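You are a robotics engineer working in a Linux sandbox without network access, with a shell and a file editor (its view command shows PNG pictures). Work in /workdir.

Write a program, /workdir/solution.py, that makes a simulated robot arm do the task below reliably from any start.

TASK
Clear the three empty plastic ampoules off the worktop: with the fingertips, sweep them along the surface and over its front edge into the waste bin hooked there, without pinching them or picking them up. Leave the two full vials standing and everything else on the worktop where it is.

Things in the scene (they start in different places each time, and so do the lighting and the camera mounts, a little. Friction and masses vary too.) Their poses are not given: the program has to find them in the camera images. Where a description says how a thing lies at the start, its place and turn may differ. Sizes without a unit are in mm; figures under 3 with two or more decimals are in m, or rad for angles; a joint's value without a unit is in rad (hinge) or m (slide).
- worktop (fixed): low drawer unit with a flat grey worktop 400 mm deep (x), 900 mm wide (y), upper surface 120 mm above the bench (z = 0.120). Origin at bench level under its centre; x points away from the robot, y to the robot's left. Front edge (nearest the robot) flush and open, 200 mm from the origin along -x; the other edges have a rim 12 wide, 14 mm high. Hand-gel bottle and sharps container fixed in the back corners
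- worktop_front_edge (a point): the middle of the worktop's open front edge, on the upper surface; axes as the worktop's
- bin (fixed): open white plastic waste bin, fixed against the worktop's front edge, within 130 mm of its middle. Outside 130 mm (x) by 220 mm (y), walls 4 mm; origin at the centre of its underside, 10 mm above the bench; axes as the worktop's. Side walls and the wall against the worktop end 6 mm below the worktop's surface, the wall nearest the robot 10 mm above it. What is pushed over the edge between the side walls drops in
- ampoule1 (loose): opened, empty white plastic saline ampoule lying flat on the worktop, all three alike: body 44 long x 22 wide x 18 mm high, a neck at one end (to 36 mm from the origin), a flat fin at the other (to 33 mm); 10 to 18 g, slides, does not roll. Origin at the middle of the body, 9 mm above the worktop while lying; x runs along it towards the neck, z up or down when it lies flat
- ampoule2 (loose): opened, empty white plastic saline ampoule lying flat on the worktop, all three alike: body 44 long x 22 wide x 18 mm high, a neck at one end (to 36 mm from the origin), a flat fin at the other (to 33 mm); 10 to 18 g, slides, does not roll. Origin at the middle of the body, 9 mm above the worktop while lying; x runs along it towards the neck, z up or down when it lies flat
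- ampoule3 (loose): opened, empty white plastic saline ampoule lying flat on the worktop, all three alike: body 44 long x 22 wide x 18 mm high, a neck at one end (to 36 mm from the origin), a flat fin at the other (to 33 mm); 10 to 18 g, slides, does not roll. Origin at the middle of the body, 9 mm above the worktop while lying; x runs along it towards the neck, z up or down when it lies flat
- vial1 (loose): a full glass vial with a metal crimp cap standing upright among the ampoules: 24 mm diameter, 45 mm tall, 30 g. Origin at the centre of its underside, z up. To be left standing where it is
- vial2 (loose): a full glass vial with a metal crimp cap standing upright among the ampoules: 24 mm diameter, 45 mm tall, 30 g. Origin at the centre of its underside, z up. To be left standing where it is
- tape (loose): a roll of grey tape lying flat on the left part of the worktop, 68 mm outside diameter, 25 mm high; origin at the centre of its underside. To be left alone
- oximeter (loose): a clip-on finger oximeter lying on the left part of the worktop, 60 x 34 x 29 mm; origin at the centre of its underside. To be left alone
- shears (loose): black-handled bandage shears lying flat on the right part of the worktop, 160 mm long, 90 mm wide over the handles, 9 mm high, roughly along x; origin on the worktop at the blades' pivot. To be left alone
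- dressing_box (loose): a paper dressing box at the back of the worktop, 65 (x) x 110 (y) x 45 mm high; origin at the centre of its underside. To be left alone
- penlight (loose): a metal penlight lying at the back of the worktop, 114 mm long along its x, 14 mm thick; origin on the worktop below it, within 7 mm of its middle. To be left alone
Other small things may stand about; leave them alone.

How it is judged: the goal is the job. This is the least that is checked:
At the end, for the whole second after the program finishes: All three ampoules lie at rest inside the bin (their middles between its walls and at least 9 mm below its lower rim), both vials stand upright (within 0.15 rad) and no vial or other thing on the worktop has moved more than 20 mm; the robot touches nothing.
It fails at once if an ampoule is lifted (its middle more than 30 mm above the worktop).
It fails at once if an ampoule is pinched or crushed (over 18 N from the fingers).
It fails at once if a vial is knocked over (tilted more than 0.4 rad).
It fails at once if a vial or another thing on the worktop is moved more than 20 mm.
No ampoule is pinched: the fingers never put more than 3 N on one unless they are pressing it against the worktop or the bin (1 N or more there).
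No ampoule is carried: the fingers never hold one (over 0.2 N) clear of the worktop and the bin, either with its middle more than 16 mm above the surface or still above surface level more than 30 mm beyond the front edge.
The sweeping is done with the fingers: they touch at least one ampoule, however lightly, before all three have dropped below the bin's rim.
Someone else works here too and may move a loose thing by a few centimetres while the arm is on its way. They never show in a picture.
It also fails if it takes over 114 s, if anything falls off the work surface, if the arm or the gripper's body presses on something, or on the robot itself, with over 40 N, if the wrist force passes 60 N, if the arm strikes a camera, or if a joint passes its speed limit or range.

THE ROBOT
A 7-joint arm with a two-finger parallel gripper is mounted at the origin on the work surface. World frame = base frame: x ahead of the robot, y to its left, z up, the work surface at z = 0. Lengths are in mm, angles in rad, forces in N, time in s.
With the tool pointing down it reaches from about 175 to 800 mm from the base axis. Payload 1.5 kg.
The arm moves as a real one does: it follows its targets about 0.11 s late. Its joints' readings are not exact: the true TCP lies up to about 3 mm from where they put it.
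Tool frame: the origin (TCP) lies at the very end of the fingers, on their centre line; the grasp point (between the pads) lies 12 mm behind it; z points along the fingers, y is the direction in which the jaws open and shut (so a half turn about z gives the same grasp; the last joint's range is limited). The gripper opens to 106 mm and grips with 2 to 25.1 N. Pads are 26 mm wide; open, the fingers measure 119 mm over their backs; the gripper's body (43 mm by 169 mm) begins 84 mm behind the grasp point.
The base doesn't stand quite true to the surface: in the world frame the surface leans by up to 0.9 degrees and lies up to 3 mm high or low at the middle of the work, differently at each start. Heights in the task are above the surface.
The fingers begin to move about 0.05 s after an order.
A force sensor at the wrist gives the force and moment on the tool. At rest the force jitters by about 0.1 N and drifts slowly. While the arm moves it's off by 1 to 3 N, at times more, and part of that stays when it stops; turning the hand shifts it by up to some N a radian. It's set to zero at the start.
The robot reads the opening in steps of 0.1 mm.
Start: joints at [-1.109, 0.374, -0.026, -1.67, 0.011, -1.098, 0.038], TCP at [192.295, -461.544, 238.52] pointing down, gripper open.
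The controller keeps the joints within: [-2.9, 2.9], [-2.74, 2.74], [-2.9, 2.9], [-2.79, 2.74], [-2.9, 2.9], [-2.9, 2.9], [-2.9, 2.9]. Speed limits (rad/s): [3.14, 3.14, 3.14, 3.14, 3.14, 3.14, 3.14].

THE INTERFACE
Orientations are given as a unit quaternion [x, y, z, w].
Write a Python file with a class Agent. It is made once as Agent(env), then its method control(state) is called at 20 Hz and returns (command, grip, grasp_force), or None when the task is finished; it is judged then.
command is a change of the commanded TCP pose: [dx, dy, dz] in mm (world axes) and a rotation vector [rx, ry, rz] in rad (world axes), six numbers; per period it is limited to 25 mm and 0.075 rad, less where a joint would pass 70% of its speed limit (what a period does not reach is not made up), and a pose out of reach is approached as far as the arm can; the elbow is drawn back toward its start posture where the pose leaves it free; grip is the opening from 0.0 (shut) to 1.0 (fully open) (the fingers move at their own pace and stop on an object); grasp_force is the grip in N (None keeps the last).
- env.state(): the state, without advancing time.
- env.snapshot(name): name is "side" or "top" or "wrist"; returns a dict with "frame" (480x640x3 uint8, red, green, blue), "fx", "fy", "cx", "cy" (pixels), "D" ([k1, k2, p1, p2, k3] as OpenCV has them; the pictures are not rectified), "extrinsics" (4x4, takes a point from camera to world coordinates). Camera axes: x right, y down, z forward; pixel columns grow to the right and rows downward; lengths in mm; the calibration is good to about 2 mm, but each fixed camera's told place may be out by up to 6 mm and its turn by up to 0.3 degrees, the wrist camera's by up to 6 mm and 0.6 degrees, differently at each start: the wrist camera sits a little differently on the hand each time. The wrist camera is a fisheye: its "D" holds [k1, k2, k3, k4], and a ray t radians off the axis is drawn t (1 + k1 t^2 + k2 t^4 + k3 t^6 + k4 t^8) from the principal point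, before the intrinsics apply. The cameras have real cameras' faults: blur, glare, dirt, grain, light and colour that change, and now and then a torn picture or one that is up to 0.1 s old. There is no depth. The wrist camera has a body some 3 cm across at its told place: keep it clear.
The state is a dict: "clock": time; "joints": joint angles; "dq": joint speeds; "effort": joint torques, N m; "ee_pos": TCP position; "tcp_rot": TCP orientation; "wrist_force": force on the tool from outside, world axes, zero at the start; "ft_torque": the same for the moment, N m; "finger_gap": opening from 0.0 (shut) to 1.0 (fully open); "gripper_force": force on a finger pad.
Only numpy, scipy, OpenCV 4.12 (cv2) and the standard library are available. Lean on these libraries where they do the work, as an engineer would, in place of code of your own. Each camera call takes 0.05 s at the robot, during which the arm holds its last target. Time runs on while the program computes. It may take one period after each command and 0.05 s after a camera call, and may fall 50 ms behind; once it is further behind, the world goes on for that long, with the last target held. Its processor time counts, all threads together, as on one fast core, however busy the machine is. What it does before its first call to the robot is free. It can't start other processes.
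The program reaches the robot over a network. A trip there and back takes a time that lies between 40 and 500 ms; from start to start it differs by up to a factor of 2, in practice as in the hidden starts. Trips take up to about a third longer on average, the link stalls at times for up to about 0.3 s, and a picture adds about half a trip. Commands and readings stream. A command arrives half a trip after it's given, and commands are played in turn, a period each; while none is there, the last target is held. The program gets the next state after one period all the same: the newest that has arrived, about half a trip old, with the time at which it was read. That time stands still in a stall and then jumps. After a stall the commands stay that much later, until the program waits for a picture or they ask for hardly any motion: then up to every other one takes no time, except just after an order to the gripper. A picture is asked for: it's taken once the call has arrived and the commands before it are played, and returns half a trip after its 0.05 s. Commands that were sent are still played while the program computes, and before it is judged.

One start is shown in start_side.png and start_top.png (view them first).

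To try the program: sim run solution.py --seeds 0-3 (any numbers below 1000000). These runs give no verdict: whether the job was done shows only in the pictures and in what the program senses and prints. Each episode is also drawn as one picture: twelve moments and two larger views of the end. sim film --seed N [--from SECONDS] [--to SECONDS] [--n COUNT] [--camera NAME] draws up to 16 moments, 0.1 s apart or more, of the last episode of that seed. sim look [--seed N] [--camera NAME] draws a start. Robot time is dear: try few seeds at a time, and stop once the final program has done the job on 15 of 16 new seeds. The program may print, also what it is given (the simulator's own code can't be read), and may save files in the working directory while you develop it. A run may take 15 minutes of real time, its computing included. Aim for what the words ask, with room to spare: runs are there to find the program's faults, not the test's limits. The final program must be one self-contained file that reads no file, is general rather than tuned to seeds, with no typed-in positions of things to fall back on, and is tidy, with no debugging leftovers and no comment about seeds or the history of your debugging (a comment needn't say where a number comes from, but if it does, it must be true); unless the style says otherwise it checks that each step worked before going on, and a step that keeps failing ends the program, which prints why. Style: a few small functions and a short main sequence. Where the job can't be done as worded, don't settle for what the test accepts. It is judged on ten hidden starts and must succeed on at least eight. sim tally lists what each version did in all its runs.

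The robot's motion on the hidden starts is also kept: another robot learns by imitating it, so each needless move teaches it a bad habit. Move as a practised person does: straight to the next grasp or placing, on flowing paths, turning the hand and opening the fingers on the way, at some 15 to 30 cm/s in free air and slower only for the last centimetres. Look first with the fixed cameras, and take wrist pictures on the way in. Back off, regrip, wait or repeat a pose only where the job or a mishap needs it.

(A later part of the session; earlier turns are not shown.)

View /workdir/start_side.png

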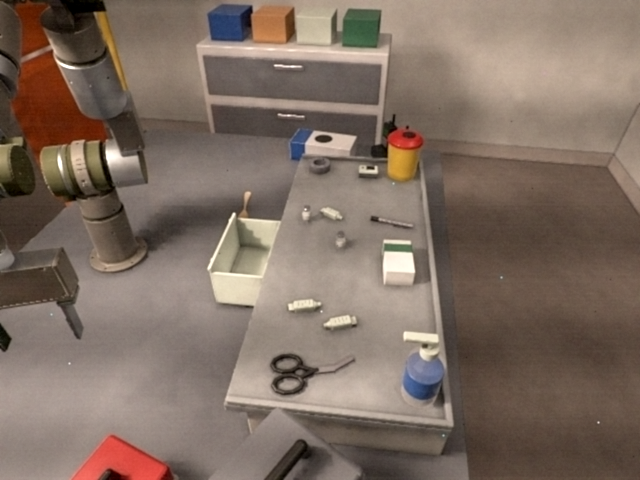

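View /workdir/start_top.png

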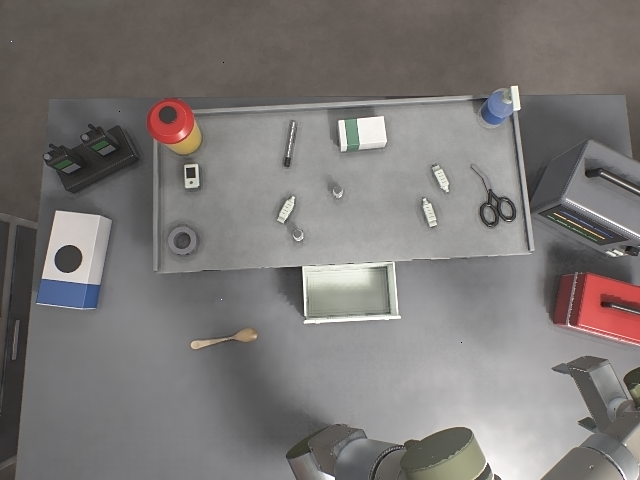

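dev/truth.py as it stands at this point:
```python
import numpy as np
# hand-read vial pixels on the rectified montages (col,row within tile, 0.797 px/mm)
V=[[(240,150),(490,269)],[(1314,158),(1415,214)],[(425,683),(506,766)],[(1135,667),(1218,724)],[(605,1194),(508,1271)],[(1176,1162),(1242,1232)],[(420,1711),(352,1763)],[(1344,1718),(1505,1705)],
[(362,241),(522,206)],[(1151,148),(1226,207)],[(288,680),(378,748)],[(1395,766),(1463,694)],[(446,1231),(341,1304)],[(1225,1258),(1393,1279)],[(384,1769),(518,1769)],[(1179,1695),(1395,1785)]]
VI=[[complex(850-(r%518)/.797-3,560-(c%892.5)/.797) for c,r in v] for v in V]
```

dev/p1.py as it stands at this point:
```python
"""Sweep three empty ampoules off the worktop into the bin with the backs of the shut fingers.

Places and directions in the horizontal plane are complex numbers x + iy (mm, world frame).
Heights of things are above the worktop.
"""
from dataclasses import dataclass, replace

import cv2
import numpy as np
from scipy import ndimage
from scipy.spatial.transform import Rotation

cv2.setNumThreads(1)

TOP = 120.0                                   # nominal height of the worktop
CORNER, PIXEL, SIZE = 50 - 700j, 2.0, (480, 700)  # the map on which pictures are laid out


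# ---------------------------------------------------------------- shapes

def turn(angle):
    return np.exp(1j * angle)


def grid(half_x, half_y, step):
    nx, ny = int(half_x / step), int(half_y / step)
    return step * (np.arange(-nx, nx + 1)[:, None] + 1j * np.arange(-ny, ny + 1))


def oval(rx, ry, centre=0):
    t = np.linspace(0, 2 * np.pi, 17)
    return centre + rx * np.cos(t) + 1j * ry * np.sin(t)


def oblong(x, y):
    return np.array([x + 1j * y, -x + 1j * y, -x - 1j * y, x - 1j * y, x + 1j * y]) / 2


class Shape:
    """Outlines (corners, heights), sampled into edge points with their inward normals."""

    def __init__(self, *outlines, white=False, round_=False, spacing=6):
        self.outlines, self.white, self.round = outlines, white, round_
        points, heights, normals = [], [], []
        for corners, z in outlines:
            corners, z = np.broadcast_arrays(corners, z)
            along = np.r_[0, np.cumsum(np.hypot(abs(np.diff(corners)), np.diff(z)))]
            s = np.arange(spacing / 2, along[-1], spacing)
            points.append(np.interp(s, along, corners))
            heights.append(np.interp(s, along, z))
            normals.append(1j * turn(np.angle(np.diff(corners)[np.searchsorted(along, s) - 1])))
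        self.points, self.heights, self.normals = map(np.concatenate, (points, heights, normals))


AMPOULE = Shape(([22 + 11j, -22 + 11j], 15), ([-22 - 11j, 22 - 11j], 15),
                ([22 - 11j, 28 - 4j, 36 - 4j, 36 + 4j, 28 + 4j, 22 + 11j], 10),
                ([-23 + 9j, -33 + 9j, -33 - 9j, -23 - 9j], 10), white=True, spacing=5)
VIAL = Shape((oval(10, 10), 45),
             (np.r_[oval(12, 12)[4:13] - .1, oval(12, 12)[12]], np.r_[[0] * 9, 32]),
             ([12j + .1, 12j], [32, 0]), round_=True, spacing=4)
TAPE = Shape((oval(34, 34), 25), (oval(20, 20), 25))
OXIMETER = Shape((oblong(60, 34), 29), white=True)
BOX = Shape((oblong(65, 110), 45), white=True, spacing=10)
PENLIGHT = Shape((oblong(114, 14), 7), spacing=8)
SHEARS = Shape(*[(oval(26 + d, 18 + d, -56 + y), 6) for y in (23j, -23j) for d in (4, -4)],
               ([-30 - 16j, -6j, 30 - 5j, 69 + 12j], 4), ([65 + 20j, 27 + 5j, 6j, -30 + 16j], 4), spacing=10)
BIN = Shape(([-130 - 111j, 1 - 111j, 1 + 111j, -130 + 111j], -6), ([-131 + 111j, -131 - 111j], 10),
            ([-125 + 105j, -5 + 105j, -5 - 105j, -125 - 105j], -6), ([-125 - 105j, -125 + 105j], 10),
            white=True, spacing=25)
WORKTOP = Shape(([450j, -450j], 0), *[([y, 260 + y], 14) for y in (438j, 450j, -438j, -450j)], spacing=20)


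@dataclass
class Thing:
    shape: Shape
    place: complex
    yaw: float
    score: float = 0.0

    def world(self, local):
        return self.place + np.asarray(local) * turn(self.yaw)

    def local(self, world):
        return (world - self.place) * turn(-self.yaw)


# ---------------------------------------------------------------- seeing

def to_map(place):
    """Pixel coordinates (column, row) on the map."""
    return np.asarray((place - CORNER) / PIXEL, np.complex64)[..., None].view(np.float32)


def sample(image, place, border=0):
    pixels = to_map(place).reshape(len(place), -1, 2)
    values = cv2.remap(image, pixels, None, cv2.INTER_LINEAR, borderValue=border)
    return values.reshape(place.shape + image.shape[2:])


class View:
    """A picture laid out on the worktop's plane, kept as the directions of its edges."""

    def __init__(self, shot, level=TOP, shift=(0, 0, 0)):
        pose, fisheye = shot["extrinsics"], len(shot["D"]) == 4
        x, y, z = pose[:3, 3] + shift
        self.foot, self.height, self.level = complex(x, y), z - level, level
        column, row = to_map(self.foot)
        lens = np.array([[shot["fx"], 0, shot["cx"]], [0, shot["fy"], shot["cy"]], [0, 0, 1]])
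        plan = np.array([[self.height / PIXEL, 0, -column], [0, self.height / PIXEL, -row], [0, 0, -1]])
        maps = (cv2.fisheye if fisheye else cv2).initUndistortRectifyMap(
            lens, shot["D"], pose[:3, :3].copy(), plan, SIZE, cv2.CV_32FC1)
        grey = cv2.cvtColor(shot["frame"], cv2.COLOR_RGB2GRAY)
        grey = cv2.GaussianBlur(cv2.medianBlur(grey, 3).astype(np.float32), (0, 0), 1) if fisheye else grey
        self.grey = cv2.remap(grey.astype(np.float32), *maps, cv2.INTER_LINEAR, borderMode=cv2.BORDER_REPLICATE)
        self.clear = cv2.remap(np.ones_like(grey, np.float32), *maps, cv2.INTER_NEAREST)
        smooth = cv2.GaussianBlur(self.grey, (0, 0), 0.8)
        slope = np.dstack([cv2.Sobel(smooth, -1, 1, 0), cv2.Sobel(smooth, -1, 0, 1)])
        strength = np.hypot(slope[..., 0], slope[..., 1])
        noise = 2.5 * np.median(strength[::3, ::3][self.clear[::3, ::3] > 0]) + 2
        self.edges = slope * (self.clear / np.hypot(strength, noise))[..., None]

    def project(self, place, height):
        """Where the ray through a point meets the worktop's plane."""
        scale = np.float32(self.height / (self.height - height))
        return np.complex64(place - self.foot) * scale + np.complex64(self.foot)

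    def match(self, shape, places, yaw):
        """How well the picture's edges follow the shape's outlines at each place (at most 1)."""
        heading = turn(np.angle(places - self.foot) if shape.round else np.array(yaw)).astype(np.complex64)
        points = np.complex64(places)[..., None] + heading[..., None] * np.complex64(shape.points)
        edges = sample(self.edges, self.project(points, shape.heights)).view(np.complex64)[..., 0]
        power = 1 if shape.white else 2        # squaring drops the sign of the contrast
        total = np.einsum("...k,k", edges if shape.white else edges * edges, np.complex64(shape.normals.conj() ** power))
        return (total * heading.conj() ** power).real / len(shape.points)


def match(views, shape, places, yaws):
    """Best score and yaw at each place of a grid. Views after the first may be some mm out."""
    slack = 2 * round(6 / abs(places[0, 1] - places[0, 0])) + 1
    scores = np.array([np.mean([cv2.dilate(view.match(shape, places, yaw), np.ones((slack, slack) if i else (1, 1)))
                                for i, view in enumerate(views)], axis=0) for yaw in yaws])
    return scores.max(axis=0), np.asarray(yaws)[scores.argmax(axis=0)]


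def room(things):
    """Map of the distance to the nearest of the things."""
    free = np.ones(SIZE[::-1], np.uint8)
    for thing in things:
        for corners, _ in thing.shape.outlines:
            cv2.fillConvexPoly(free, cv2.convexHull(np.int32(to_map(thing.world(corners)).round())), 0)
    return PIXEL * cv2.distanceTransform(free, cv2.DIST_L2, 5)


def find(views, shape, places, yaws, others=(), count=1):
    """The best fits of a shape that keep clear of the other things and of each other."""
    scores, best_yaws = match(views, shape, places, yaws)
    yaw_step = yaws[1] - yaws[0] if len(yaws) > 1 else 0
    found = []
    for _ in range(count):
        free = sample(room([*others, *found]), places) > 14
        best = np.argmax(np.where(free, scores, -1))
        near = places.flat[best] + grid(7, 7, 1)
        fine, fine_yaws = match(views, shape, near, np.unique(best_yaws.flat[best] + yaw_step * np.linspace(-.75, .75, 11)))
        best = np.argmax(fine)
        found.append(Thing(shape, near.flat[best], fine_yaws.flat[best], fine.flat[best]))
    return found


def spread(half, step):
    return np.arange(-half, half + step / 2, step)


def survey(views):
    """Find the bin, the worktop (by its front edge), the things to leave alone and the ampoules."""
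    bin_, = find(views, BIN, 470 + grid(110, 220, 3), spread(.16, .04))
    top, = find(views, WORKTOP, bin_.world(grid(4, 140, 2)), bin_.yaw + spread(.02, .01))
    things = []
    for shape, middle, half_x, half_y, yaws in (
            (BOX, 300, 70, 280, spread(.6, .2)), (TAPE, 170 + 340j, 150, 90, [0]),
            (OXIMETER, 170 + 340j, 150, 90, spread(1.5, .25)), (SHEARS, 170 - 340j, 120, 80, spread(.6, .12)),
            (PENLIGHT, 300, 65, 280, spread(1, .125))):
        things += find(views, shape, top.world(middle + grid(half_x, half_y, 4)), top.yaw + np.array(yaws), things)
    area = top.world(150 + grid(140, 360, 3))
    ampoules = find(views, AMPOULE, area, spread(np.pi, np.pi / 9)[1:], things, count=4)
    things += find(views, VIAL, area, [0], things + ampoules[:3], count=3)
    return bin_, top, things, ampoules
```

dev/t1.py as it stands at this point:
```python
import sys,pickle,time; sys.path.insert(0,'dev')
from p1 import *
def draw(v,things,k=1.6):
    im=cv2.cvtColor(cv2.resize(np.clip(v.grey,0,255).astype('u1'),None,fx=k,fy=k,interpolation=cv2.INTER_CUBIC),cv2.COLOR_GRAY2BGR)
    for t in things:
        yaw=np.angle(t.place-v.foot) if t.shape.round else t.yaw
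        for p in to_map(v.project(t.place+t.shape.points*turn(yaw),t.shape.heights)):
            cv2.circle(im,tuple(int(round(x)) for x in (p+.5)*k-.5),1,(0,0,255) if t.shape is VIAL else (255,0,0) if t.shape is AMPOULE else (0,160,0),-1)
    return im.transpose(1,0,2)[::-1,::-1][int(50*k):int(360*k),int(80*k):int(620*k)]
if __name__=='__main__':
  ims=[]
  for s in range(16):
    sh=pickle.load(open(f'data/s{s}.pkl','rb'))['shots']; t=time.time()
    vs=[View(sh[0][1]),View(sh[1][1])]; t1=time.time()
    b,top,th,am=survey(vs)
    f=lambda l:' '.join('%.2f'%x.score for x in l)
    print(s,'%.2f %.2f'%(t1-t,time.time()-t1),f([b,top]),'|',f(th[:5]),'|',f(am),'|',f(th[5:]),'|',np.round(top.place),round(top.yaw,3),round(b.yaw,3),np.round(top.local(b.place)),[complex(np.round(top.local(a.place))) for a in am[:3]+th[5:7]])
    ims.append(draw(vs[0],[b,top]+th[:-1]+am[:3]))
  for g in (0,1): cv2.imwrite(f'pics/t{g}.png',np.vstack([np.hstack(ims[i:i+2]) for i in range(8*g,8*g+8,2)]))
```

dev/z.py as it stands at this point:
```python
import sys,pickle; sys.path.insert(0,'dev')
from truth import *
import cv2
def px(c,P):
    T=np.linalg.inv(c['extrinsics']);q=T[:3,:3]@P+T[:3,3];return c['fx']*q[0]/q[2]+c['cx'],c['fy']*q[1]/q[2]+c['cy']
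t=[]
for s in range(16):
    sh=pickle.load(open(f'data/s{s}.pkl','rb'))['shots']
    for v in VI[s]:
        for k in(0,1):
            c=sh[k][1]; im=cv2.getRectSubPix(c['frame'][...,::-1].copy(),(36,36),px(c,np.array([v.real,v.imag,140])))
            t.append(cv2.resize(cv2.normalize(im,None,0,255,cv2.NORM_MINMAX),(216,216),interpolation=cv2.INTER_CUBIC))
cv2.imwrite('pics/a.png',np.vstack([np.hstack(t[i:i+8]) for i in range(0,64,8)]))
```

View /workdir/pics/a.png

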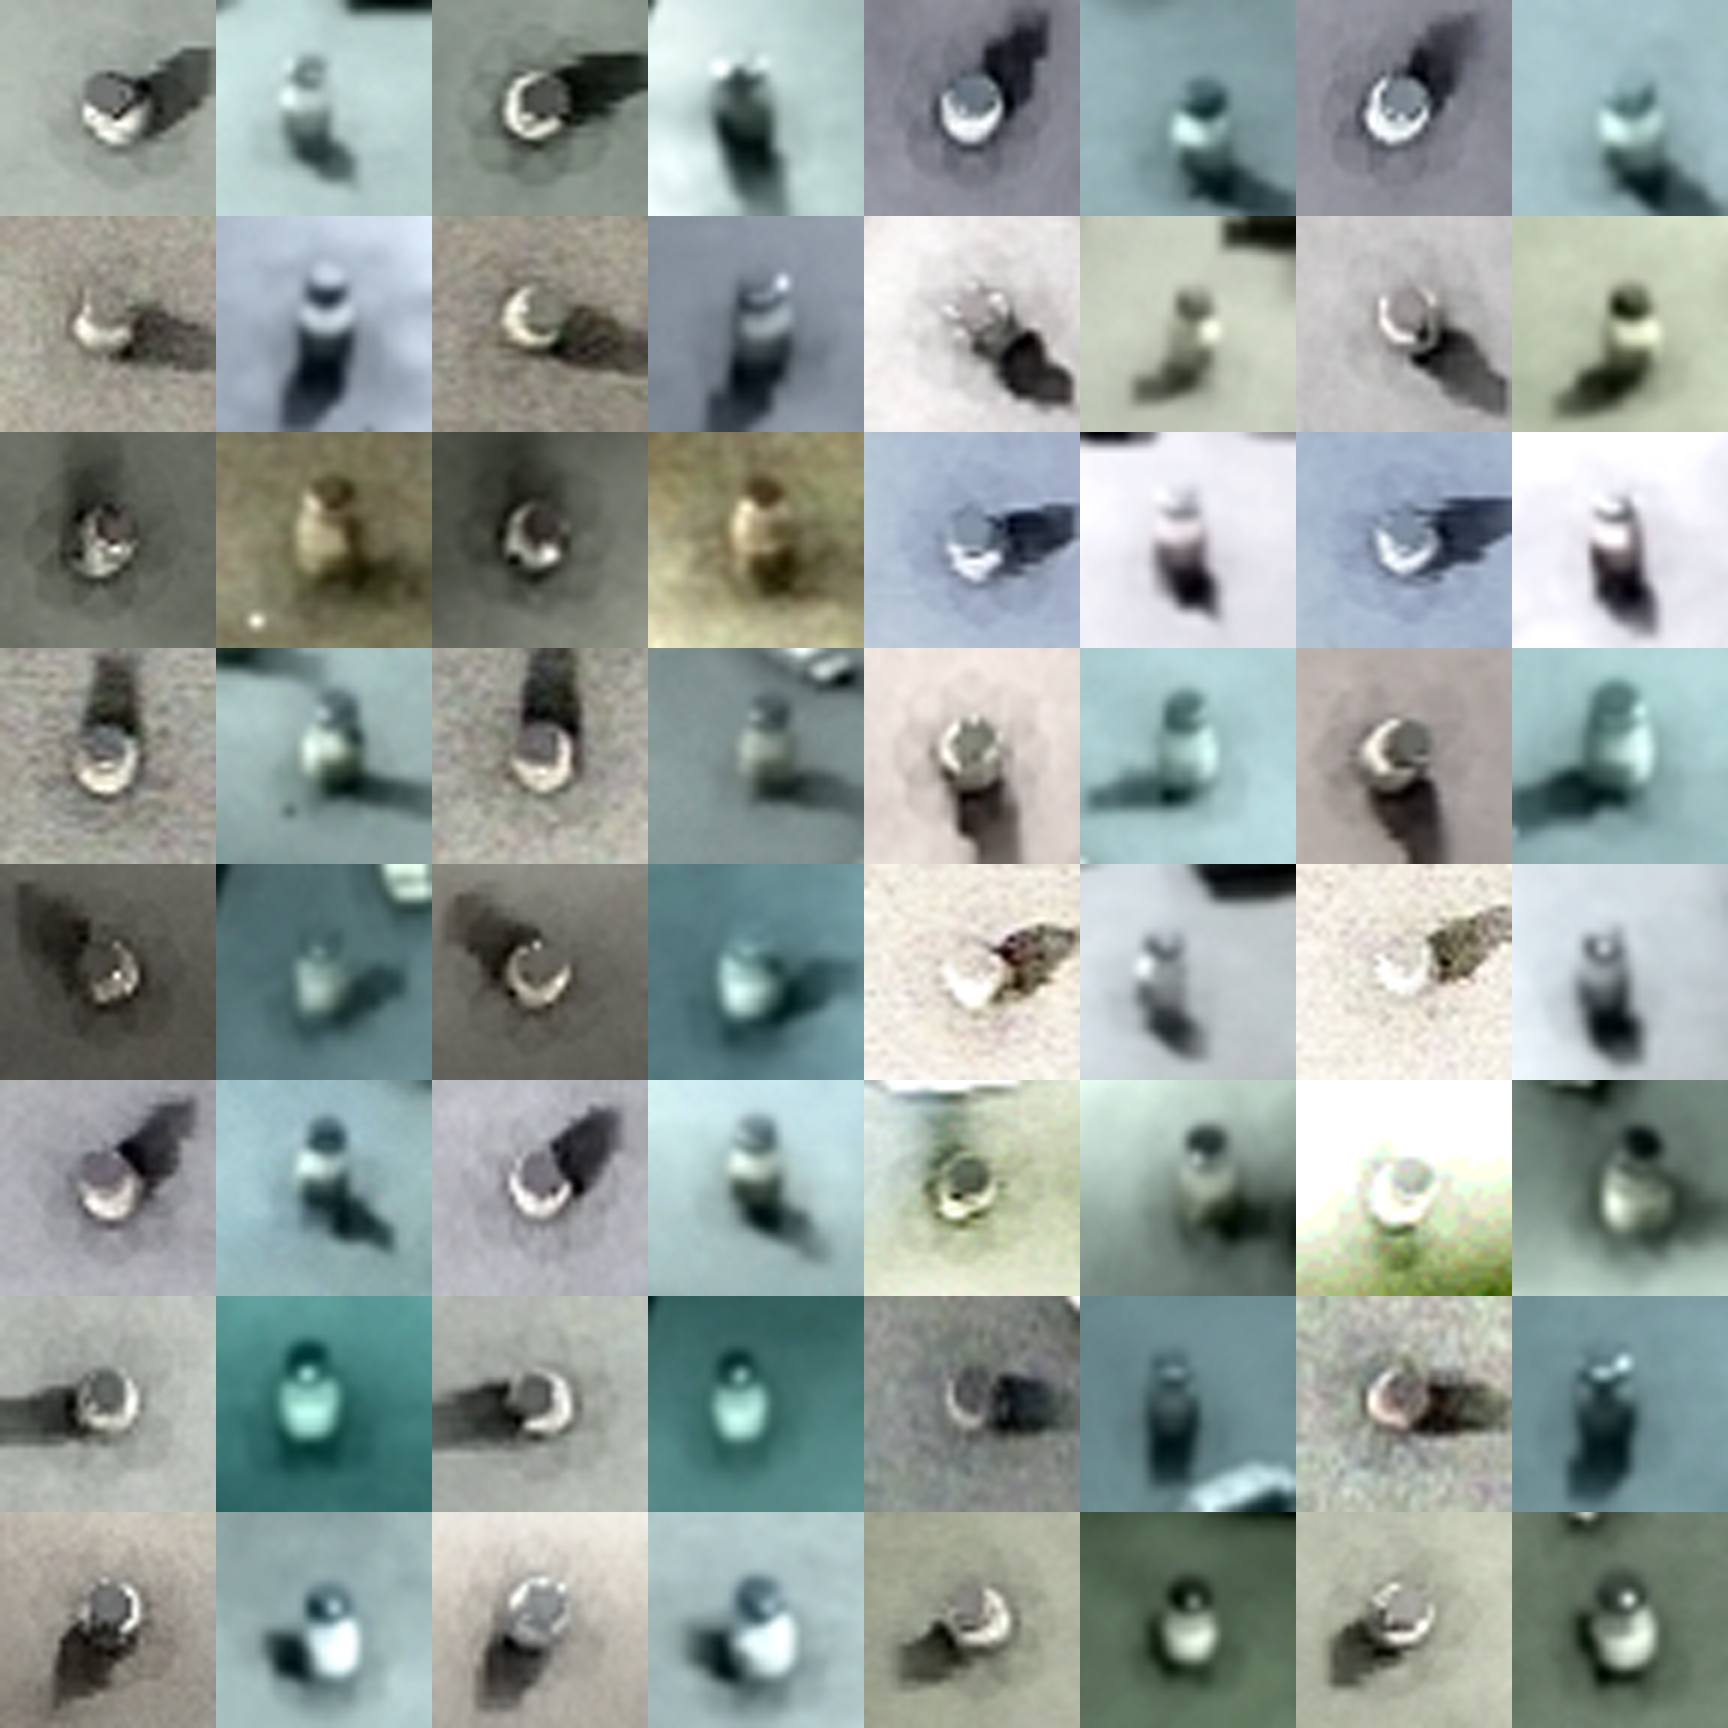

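```bash
cd /workdir; python3 - <<'E'
s=open('dev/p1.py').read()
a=s.index('class Shape:'); b=s.index('@dataclass')
s=s[:a]+'''class Shape:
    """Outlines (corners, heights, tone), sampled into edge points with their inward normals.

    Corners run anticlockwise. Tone is 1 if the inside is the lighter, -1 if the darker, 0 if either.
    """

    def __init__(self, *outlines, spacing=6, faces_camera=False):
        self.outlines, self.faces_camera = [corners for corners, _, _ in outlines], faces_camera
        parts = []
        for corners, z, tone in outlines:
            corners, z = np.broadcast_arrays(corners, z)
            along = np.r_[0, np.cumsum(np.hypot(abs(np.diff(corners)), np.diff(z)))]
            s = np.arange(spacing / 2, along[-1], spacing)
            normals = 1j * turn(np.angle(np.diff(corners)[np.searchsorted(along, s) - 1]))
            parts.append((np.interp(s, along, corners), np.interp(s, along, z), normals, np.full(len(s), tone)))
        self.points, self.heights, self.normals, self.tones = map(np.concatenate, zip(*parts))


AMPOULE = Shape(([22 + 11j, -22 + 11j], 15, 1), ([-22 - 11j, 22 - 11j], 15, 1),
                ([22 - 11j, 28 - 4j, 36 - 4j, 36 + 4j, 28 + 4j, 22 + 11j], 10, 1),
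                ([-23 + 9j, -33 + 9j, -33 - 9j, -23 - 9j], 10, 1), spacing=5)
VIAL = Shape((oval(8, 8), 45, -.7), (oval(12.5, 12.5)[2:15], 28, .8), (oval(12, 12)[5:12], 2, .3),
             ([.1 + 12j, 12j], [28, 0], .3), ([-12j, .1 - 12j], [0, 28], .3), spacing=4, faces_camera=True)
TAPE = Shape((oval(34, 34), 25, 0), (oval(20, 20), 25, -.7))
OXIMETER = Shape((oblong(60, 34), 29, 1))
BOX = Shape((oblong(65, 110), 45, .7), (25j + oblong(65, 27), 45, -1), spacing=14)
PENLIGHT = Shape((oblong(114, 13), 7, 0), (-47 + oblong(20, 14), 7, -1), spacing=9)
SHEARS = Shape(*[(oval(26 + 4 * side, 18 + 4 * side, -56 + y), 6, -side) for y in (23j, -23j) for side in (1, -1)],
               ([-30 - 16j, -6j, 30 - 5j, 69 + 12j, 65 + 20j, 27 + 5j, 6j, -30 + 16j], 4, 0), spacing=12)
BIN = Shape(([-130 - 111j, 1 - 111j, 1 + 111j, -130 + 111j], -6, 1), ([-131 + 111j, -131 - 111j], 10, 1),
            ([-125 - 105j, -5 - 105j, -5 + 105j, -125 + 105j], -6, -1), ([-125 + 105j, -125 - 105j], 10, -1),
            spacing=25)
WORKTOP = Shape(([450j, -450j], 0, 0), *[([y, 260 + y], 14, 0) for y in (438j, 450j, -438j, -450j)], spacing=20)


'''+s[b:]
a=s.index('    def match(self'); b=s.index('def spread')
s=s[:a]+'''    def match(self, shape, places, yaw):
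        """How well the picture's edges follow the shape's outlines at each place (at most 1)."""
        heading = np.complex64(turn(np.angle(places - self.foot) if shape.faces_camera else np.array(yaw)))
        scale = np.float32(self.height / (self.height - shape.heights) / PIXEL)
        pixels = np.complex64(places - self.foot)[..., None] * scale
        pixels += heading[..., None] * np.complex64(shape.points * scale) + np.complex64((self.foot - CORNER) / PIXEL)
        edges = cv2.remap(self.edges, pixels.view(np.float32).reshape(len(places), -1, 2), None, cv2.INTER_LINEAR)
        edges = edges.view(np.complex64).reshape(pixels.shape)
        signed = np.einsum("...k,k", edges, np.complex64(shape.tones / shape.normals))
        either = np.einsum("...k,k", edges * edges, np.complex64((1 - abs(shape.tones)) / shape.normals ** 2))
        return (signed / heading + either / heading ** 2).real / len(shape.points)


def match(views, shape, places, yaws):
    """Best score and yaw at each place of a grid. A second view counts less and may be 10 mm out."""
    slack = np.ones((2 * round(10 / abs(places[0, 1] - places[0, 0])) + 1,) * 2)
    scores = np.array([views[0].match(shape, places, yaw) for yaw in yaws])
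    if len(views) > 1:
        second = [views[1].match(shape, places, yaw) for yaw in yaws]
        scores = .65 * scores + [.3 * cv2.dilate(s, slack) + .05 * s for s in second]
    return scores.max(axis=0), np.asarray(yaws)[scores.argmax(axis=0)]


def room(things):
    """Map of the distance to the nearest of the things."""
    free = np.ones(SIZE[::-1], np.uint8)
    free[0, 0] = 0
    for thing in things:
        for corners in thing.shape.outlines:
            cv2.fillPoly(free, [np.int32(to_map(thing.world(corners)).round())], 0)
    return PIXEL * cv2.distanceTransform(free, cv2.DIST_L2, 5)


def find(views, shape, places, yaws, others=(), count=1):
    """The best fits of a shape on a grid of places, apart from the other things and from each other."""
    scores, best_yaws = match(views, shape, places, yaws)
    scores[sample(room(others), places) < 16] = -1
    yaws = np.linspace(-.75, .75, 7) * (yaws[1] - yaws[0]) if len(yaws) > 1 else np.zeros(1)
    fits = []
    for _ in range(count + 2):
        best = scores.argmax()
        near = places.flat[best] + grid(6, 6, 1)
        fine, fine_yaws = match(views, shape, near, best_yaws.flat[best] + np.r_[yaws, yaws + np.pi])
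        fits.append(Thing(shape, near.flat[fine.argmax()], fine_yaws.flat[fine.argmax()], fine.max()))
        scores[abs(places - places.flat[best]) < (12 if count == 1 else 40)] = -1
    return sorted(fits, key=lambda fit: -fit.score)[:count]


'''+s[b:]
s=s.replace("(0, 0), 0.8)","(0, 0), 0.9)").replace("> 0]) + 2\n","> 0]) + 12\n")
s=s.replace("grid(110, 220, 3)","grid(110, 220, 4)").replace("grid(4, 140, 2)","grid(4, 140, 4)").replace("grid(140, 360, 3)","grid(130, 360, 4)").replace("np.pi / 9","np.pi / 8")
open('dev/p1.py','w').write(s)
s=open('dev/t1.py').read()
s=s.replace("shape.round","shape.faces_camera").replace("from p1","from truth import VI\nfrom p1").replace("[complex(np.round(top.local(a.place))) for a in am[:3]+th[5:7]]","[round(min(abs(a.place-v) for a in th[5:7])) for v in VI[s]]")
open('dev/t1.py','w').write(s)
E
python3 dev/t1.py
```

View /workdir/pics/t1.png

```text
0 0.11 1.99 0.72 0.81 | 0.75 0.66 0.86 0.78 0.74 | 0.89 0.87 0.87 0.45 | 0.48 0.40 0.22 | (451+67j) -0.06 -0.07 (-3+106j) [6, 2]
1 0.10 1.87 0.76 0.67 | 0.50 0.64 0.79 0.62 0.64 | 0.86 0.84 0.82 0.41 | 0.53 0.52 0.21 | (476+11j) 0.055 0.06 (-1-20j) [1, 4]
2 0.07 1.84 0.88 0.79 | 0.65 0.61 0.93 0.63 0.77 | 0.92 0.91 0.89 0.51 | 0.47 0.40 0.23 | (465+31j) -0.045 -0.05 (-2+60j) [0, 3]
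3 0.08 1.92 0.67 0.86 | 0.78 0.63 0.85 0.73 0.77 | 0.93 0.92 0.91 0.50 | 0.25 0.23 0.20 | (495+44j) 0.01 0.02 (-5-17j) [126, 5]
4 0.07 1.38 0.72 0.81 | 0.76 0.68 0.85 0.75 0.74 | 0.92 0.91 0.89 0.47 | 0.49 0.46 0.24 | (463+10j) -0.055 -0.05 (-1-31j) [1, 2]
5 0.05 1.84 0.69 0.72 | 0.73 0.74 0.77 0.67 0.79 | 0.89 0.87 0.75 0.49 | 0.44 0.38 0.23 | (508+11j) -0.032 -0.03 (-5-32j) [5, 2]
6 0.08 1.87 0.67 0.70 | 0.72 0.63 0.86 0.71 0.71 | 0.87 0.85 0.82 0.39 | 0.50 0.47 0.23 | (486+16j) -0.012 -0.02 (-2+35j) [3, 1]
7 0.06 1.92 0.72 0.88 | 0.75 0.65 0.81 0.74 0.75 | 0.92 0.91 0.83 0.46 | 0.46 0.37 0.23 | (476+3j) -0.03 -0.03 (-6+96j) [2, 5]
8 0.07 1.75 0.85 0.77 | 0.74 0.70 0.75 0.75 0.71 | 0.93 0.93 0.92 0.37 | 0.56 0.50 0.24 | (482+17j) 0.03 0.03 (-3-29j) [1, 2]
9 0.07 1.98 0.44 0.62 | 0.59 0.59 0.71 0.66 0.68 | 0.84 0.78 0.76 0.42 | 0.33 0.29 0.22 | (497+20j) 0.03 0.03 (-5+109j) [3, 3]
10 0.07 1.85 0.68 0.79 | 0.71 0.51 0.81 0.67 0.76 | 0.87 0.85 0.80 0.36 | 0.55 0.53 0.23 | (469-2j) -0.045 -0.05 (-2-95j) [1, 1]
11 0.07 1.37 0.49 0.69 | 0.28 0.68 0.76 0.71 0.27 | 0.88 0.82 0.55 0.33 | 0.28 0.18 0.16 | (437+49j) -0.052 -0.06 (-2+110j) [2, 125]
12 0.05 1.88 0.69 0.81 | 0.77 0.60 0.80 0.80 0.77 | 0.91 0.89 0.87 0.40 | 0.60 0.57 0.22 | (443+17j) -0.04 -0.05 (-6-70j) [0, 2]
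13 0.07 2.00 0.66 0.75 | 0.72 0.54 0.89 0.67 0.66 | 0.85 0.83 0.75 0.41 | 0.39 0.25 0.22 | (471+25j) -0.027 -0.04 (-2+116j) [210, 3]
14 0.07 2.03 0.54 0.79 | 0.68 0.52 0.74 0.72 0.67 | 0.87 0.85 0.84 0.44 | 0.38 0.30 0.19 | (496-10j) 0.045 0.05 (-6+13j) [21, 4]
15 0.07 1.92 0.75 0.84 | 0.77 0.70 0.83 0.68 0.68 | 0.93 0.92 0.92 0.40 | 0.53 0.37 0.21 | (489+21j) -0.052 -0.05 (-5-93j) [3, 5]
```

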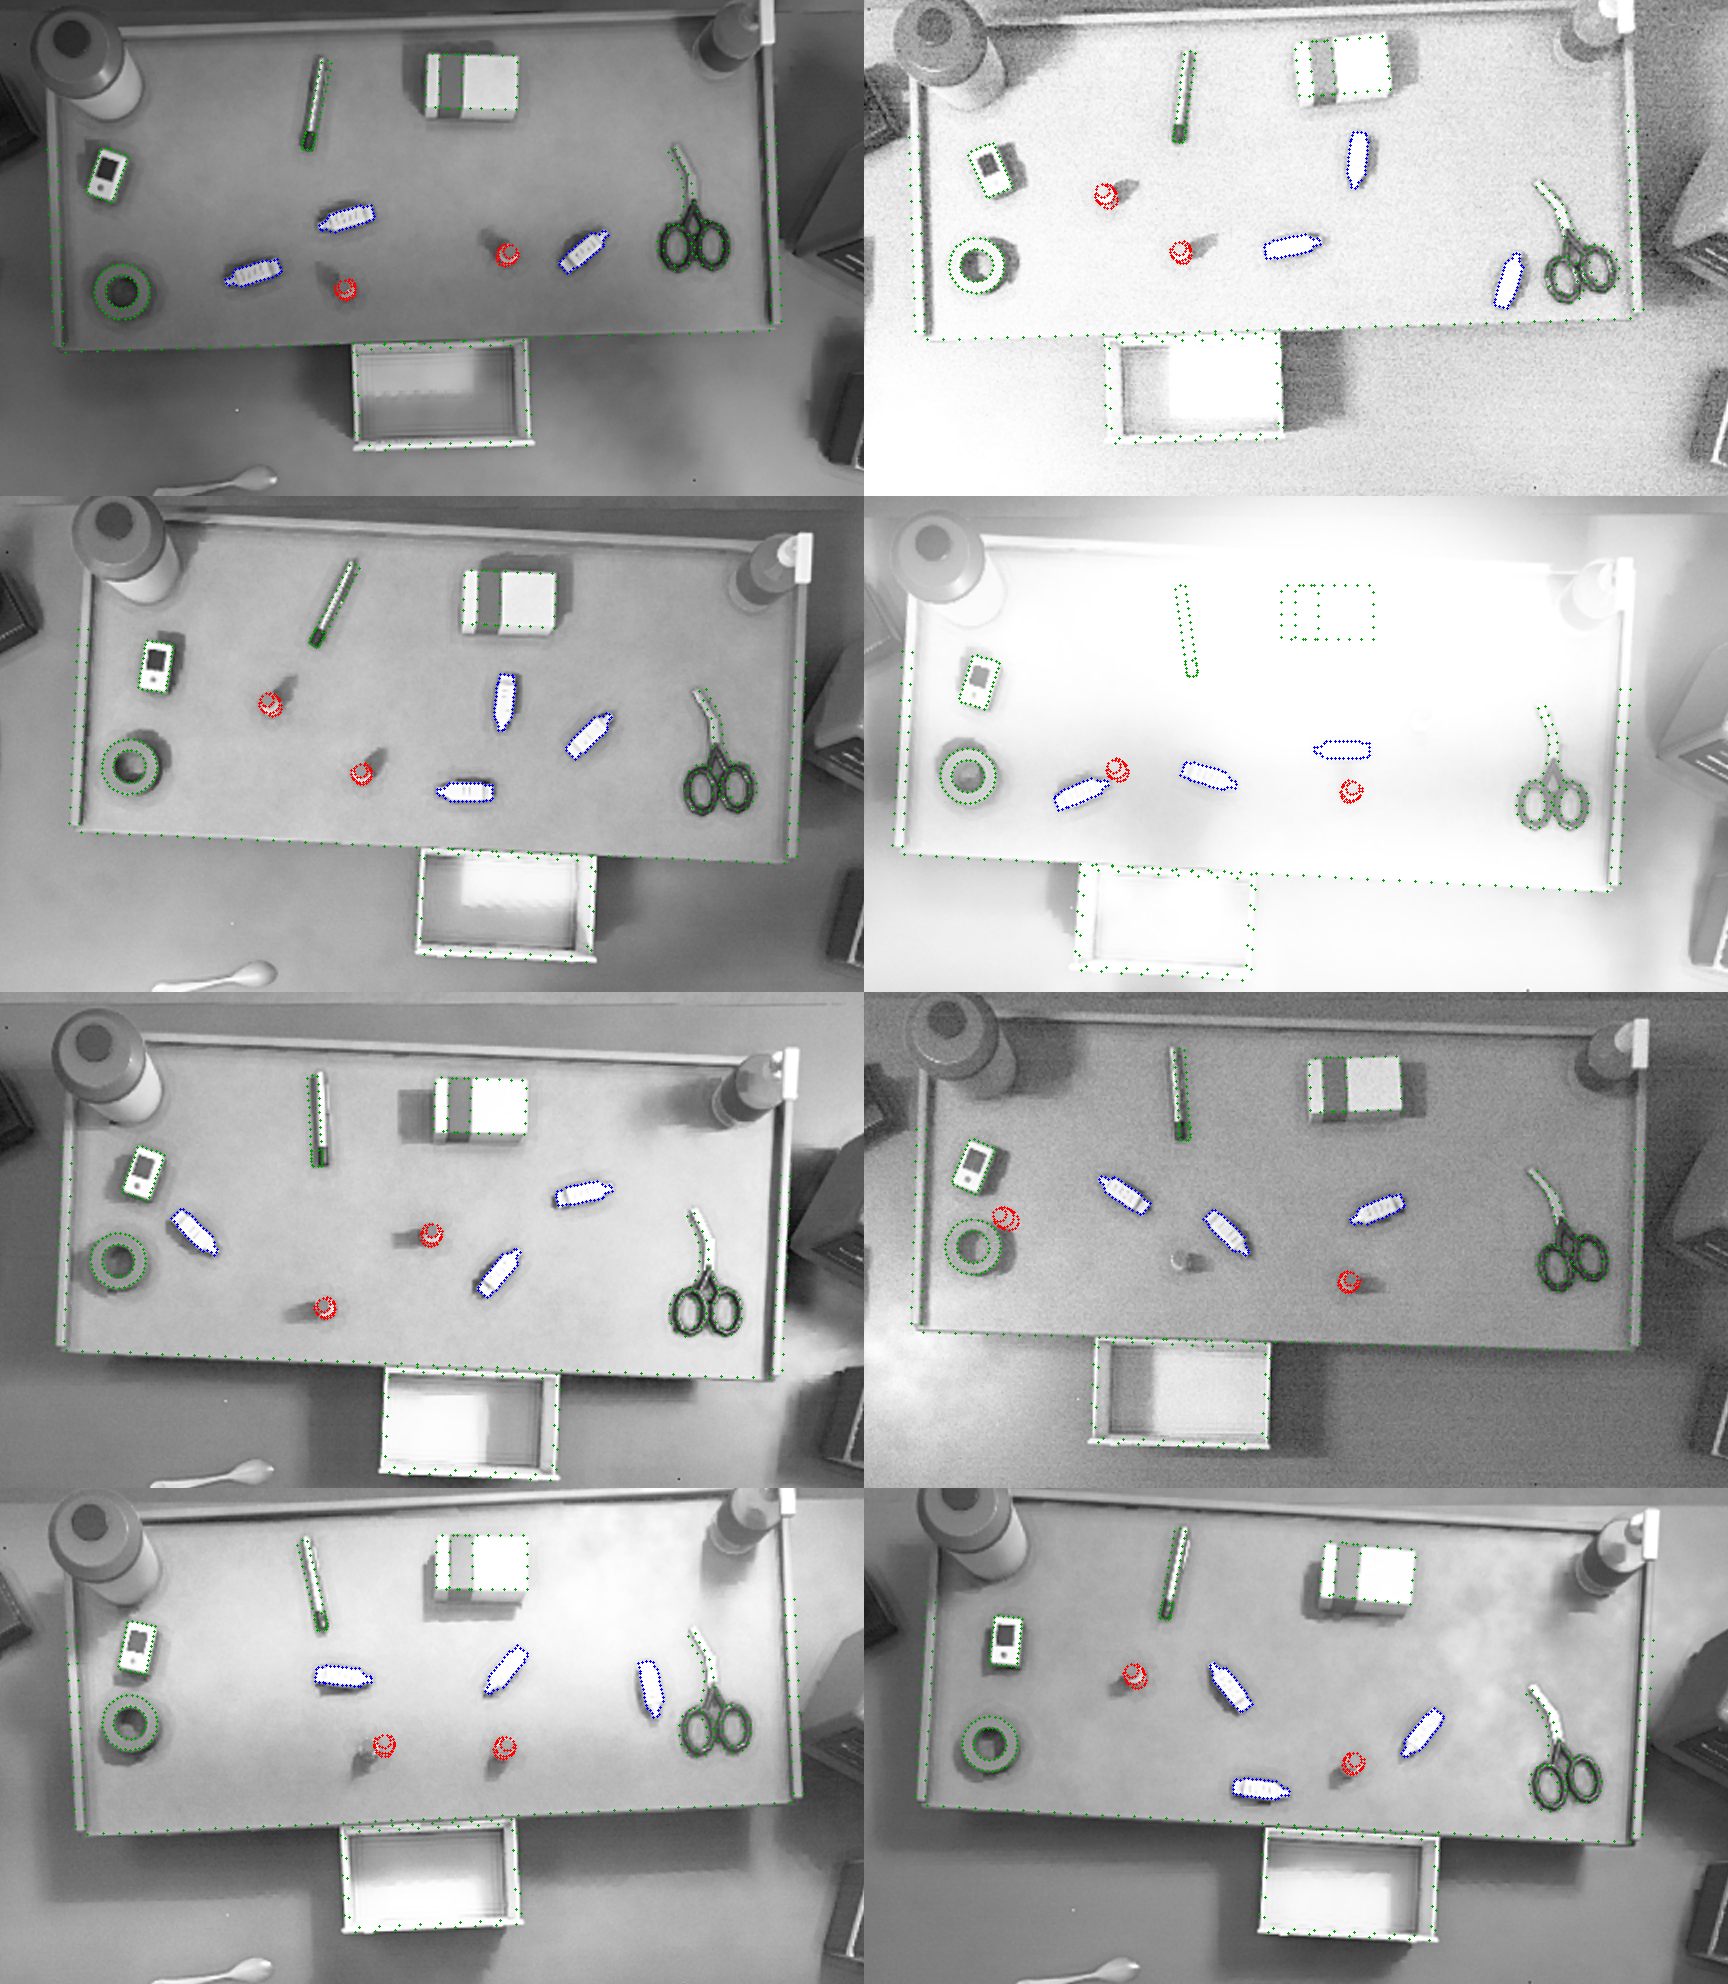

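```bash
cd /workdir; python3 - <<'E'
s=open('dev/p1.py').read()
s=s.replace('''    def match(self''','''    def blank(self, places, heights, margin):
        """Ignore the part of the picture covered by a body with these corners."""
        hull = cv2.convexHull(np.int32(to_map(self.project(places, heights)).reshape(-1, 2).round()))
        for image in (self.edges, self.clear):
            cv2.fillConvexPoly(image, hull, 0)
            cv2.polylines(image, [hull], True, 0, int(2 * margin / PIXEL))

    def match(self''',1)
s=s.replace("shift=(0, 0, 0)):","shift=(0, 0, 0), sig=.9):").replace("(0, 0), 0.9)","(0, 0), sig)")
open('dev/p1.py','w').write(s)
E
cat > dev/v.py <<'E'
import sys,pickle,os; sys.path.insert(0,'dev')
from truth import VI
from p1 import *
from scipy.optimize import minimize
if not os.path.exists('data/found.pkl'):
    F=[]
    for s in range(16):
        sh=pickle.load(open(f'data/s{s}.pkl','rb'))['shots']; F.append(survey([View(sh[0][1]),View(sh[1][1])]))
    pickle.dump(F,open('data/found.pkl','wb'))
F=pickle.load(open('data/found.pkl','rb'))
parts={'cap8':[(oval(8,8),45)],'cap11':[(oval(10.5,10.5),43)],'sh':[(oval(12.5,12.5)[2:15],28)],'base':[(oval(12,12)[5:12],2)],'side':[([.1+12j,12j],[28,0]),([-12j,.1-12j],[0,28])]}
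names=[(n,t) for n in parts for t in (1,0)]
SH=[Shape(*[(c,z,t) for c,z in parts[n]],spacing=4,faces_camera=True) for n,t in names]
for sig in (.5,.9):
  X=[];Y=[]
  for s in range(16):
    sh=pickle.load(open(f'data/s{s}.pkl','rb'))['shots']; b,top,th,am=F[s]; oth=th[:5]+am[:3]
    area=top.world(150+grid(130,360,2.5))
    for i,j in((0,1),(2,3)):
        f=[]
        for k in (i,j):
            v=View(sh[k][1],sig=sig)
            for t in oth: v.blank(t.world(t.shape.points),np.array([[0],[t.shape.heights.max()]]),6)
            f.append(np.array([v.match(q,area,0) for q in SH]))
        ok=sample(room(oth),area)>16
        X.append((np.array(f),ok,np.array([abs(area-v) for v in VI[s]])))
  pickle.dump(X,open(f'data/vf{sig}.pkl','wb'))
  for k in (0,1):
    A=[];
    for f,ok,d in X:
        act=np.abs(f[k]).sum(0)>.5
        for n in(0,1): A.append((f[k][:,d[n]<(5,10)[k]].T,f[k][:,ok&act&(d.min(0)>(9,14)[k])].T))
    from scipy.special import logsumexp,softmax
    def L(w):
        l=.05*w@w;g=.1*w
        for p,n in A:
            a=np.vstack([p,n]); l+=logsumexp(a@w)-logsumexp(p@w); g=g+softmax(a@w)@a-softmax(p@w)@p
        return l,g
    r=minimize(L,np.ones(len(SH)),jac=True)
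    print(sig,k,round(r.fun,1),dict(zip(names,r.x.round(1).tolist())),np.sort([(p@r.x).max()-(n@r.x).max() for p,n in A])[:10].round(1))
E
python3 dev/v.py
```

```text
0.5 0 31.4 {('cap8', 1): -4.9, ('cap8', 0): 2.5, ('cap11', 1): -2.9, ('cap11', 0): 5.2, ('sh', 1): 4.8, ('sh', 0): 2.7, ('base', 1): 2.0, ('base', 0): 9.9, ('side', 1): 7.0, ('side', 0): -2.2} [-7.3 -1.5  0.9  1.5  2.7  3.3  3.7  3.8  4.1  4.1]
0.5 1 129.3 {('cap8', 1): -0.6, ('cap8', 0): -4.1, ('cap11', 1): -8.2, ('cap11', 0): 0.8, ('sh', 1): 3.2, ('sh', 0): -4.0, ('base', 1): 3.7, ('base', 0): 1.1, ('side', 1): -0.7, ('side', 0): 12.6} [-7.2 -7.1 -4.8 -4.4 -3.9 -3.8 -3.1 -2.9 -2.9 -2.9]
0.9 0 39.8 {('cap8', 1): -6.7, ('cap8', 0): 3.5, ('cap11', 1): -3.4, ('cap11', 0): 4.7, ('sh', 1): 6.5, ('sh', 0): 1.3, ('base', 1): 3.3, ('base', 0): 7.6, ('side', 1): 4.5, ('side', 0): -0.8} [-7.9 -2.3 -2.1 -2.1  2.8  3.2  3.2  3.4  3.6  3.8]
0.9 1 139.8 {('cap8', 1): -0.3, ('cap8', 0): -4.4, ('cap11', 1): -8.8, ('cap11', 0): 0.1, ('sh', 1): 3.3, ('sh', 0): -3.9, ('base', 1): 3.7, ('base', 0): 1.3, ('side', 1): -1.4, ('side', 0): 11.5} [-7.8 -7.7 -4.5 -4.3 -3.8 -3.6 -3.5 -3.4 -3.3 -3.2]
```

```bash
cd /workdir; cat > dev/v2.py <<'E'
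import sys,pickle,os; sys.path.insert(0,'dev')
from truth import VI
from p1 import *
import p1
F=pickle.load(open('data/found.pkl','rb'))
def mk(a,b,c,d,e): return Shape((oval(8,8),45,a),(oval(10.5,10.5),43,b),(oval(12.5,12.5)[2:15],28,c),(oval(12,12)[5:12],2,d),([.1+12j,12j],[28,0],e),([-12j,.1-12j],[0,28],e),spacing=4,faces_camera=True)
for sig in(.5,.7):
  D=[]
  for s in range(16):
    sh=pickle.load(open(f'data/s{s}.pkl','rb'))['shots']; b,top,th,am=F[s]; oth=th[:5]+am[:3]
    for i,j in((0,1),(2,3)):
        vs=[View(sh[k][1],sig=sig) for k in(i,j)]
        for v in vs:
            for t in oth: v.blank(t.world(t.shape.points),np.array([[0],[t.shape.heights.max()]]),6)
        D.append((s,vs,top,oth))
  for p in((-.7,-.4,.7,.2,.4),(-.7,-.5,.5,.2,.2),(-.5,-.3,.5,.2,.2),(-.8,-.6,.8,.3,.3)):
    V=mk(*p);E=[];M=[]
    for s,vs,top,oth in D:
        f=find(vs,V,top.world(150+grid(130,360,2.5)),[0],oth,3)
        E.append([min(abs(a.place-v) for a in f[:2]) for v in VI[s]]); M.append((f[1].score,f[2].score))
    E=np.array(E);M=np.array(M)
    print(sig,p,[(int(i//4),int(E.flat[i])) for i in np.flatnonzero(E>8)],np.sort(M[:,0]-M[:,1])[:6].round(2),M[:,0].min().round(2),M[:,1].max().round(2))
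E
python3 dev/v2.py
```

```text
0.5 (-0.7, -0.4, 0.7, 0.2, 0.4) [(3, 35), (3, 37), (11, 124), (11, 122)] [0.   0.02 0.03 0.04 0.06 0.07] 0.16 0.19
0.5 (-0.7, -0.5, 0.5, 0.2, 0.2) [(1, 14), (1, 14), (3, 31), (3, 31), (11, 123), (13, 19), (13, 20)] [0.   0.03 0.04 0.06 0.06 0.08] 0.15 0.22
0.5 (-0.5, -0.3, 0.5, 0.2, 0.2) [(3, 31), (3, 31), (11, 122), (13, 19), (13, 20)] [0.02 0.05 0.05 0.06 0.08 0.08] 0.17 0.22
0.5 (-0.8, -0.6, 0.8, 0.3, 0.3) [(3, 36), (3, 37), (11, 122)] [0.01 0.01 0.01 0.06 0.07 0.08] 0.18 0.22
0.7 (-0.7, -0.4, 0.7, 0.2, 0.4) [(3, 31), (3, 31), (11, 122)] [0.03 0.04 0.04 0.04 0.04 0.07] 0.16 0.2
0.7 (-0.7, -0.5, 0.5, 0.2, 0.2) [(1, 14), (1, 14), (3, 31), (3, 31), (11, 122), (13, 19), (13, 20)] [0.   0.01 0.02 0.05 0.05 0.06] 0.15 0.23
0.7 (-0.5, -0.3, 0.5, 0.2, 0.2) [(3, 31), (3, 31), (11, 122), (13, 19), (13, 20)] [0.01 0.02 0.04 0.05 0.05 0.08] 0.14 0.22
0.7 (-0.8, -0.6, 0.8, 0.3, 0.3) [(3, 37), (3, 31), (11, 122)] [0.01 0.01 0.02 0.03 0.04 0.05] 0.16 0.22
```

```bash
cd /workdir; cat > dev/f.py <<'E'
import pickle,cv2,numpy as np
from scipy.spatial.transform import Rotation as R
def proj(c,P):
    T=np.linalg.inv(c['extrinsics']); q=P@T[:3,:3].T+T[:3,3]
    r=np.hypot(q[...,0],q[...,1]); t=np.arctan2(r,q[...,2]); D=c['D']; f=t*(1+D[0]*t**2+D[1]*t**4+D[2]*t**6+D[3]*t**8)/r
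    return (c['fx']*q[...,0]*f+c['cx']).astype('f4'),(c['fy']*q[...,1]*f+c['cy']).astype('f4')
X,Y=np.meshgrid(np.arange(30,-110,-.2),np.arange(-130,110,.2),indexing='ij')
def rect(c,st):
    T=np.eye(4);T[:3,:3]=R.from_quat(st['tcp_rot']).as_matrix();T[:3,3]=st['ee_pos']
    return cv2.remap(c['frame'][...,::-1],*proj(dict(c,extrinsics=np.linalg.inv(T)@c['extrinsics']),np.dstack([X,Y,X*0])),cv2.INTER_CUBIC)
I=[]
for s in range(16):
    d=pickle.load(open(f'data/s{s}.pkl','rb')); I.append(rect(d['shots'][-1][1],d['state']))
g=[cv2.Laplacian(cv2.GaussianBlur(cv2.cvtColor(i,6).astype('f4'),(0,0),4),-1) for i in I]
S=[]
for a in g:
    m=cv2.matchTemplate(a[20:300,200:1100],g[7][60:260,240:1060],cv2.TM_CCOEFF_NORMED); S.append(np.array(np.unravel_index(m.argmax(),m.shape))-40)
S=np.array(S);print((S-S.mean(0)).T.round()/5)
S=S-S.mean(0)
av=np.mean([cv2.warpAffine(i*(140/np.median(i)),np.array([[1,0,-s[1]],[0,1,-s[0]]]),i.shape[1::-1]) for i,s in zip(I,S)],0).clip(0,255).astype('u1')
sh,log=pickle.load(open('data/probe.pkl','rb')); w=[(c,s) for n,c,s in sh if n=='wrist']
b=cv2.warpAffine(rect(*w[6]),np.array([[1,0,-S[0][1]],[0,1,-S[0][0]]]),av.shape[1::-1])
for im in(av,b):
  for x in range(-100,31,10):
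    for y in range(-130,110,10): cv2.circle(im,(int((y+130)*5),int((30-x)*5)),3 if x*y==0 else 1,(0,0,255),-1)
cv2.imwrite('pics/a.png',np.vstack([av,b]))
E
python3 dev/f.py
```

View /workdir/pics/a.png

```text
[[ 3.6  2.6 -3.4 -0.2 -5.6 -5.6  0.2  0.4  2.6 -0.2  4.   1.  -1.2  0.2
   2.6  0.2]
 [ 2.4 -3.8  3.   0.4 -1.8  2.8  2.8 -1.  -1.4  3.2 -4.  -0.4 -1.2  3.6
   2.4 -7. ]]
```

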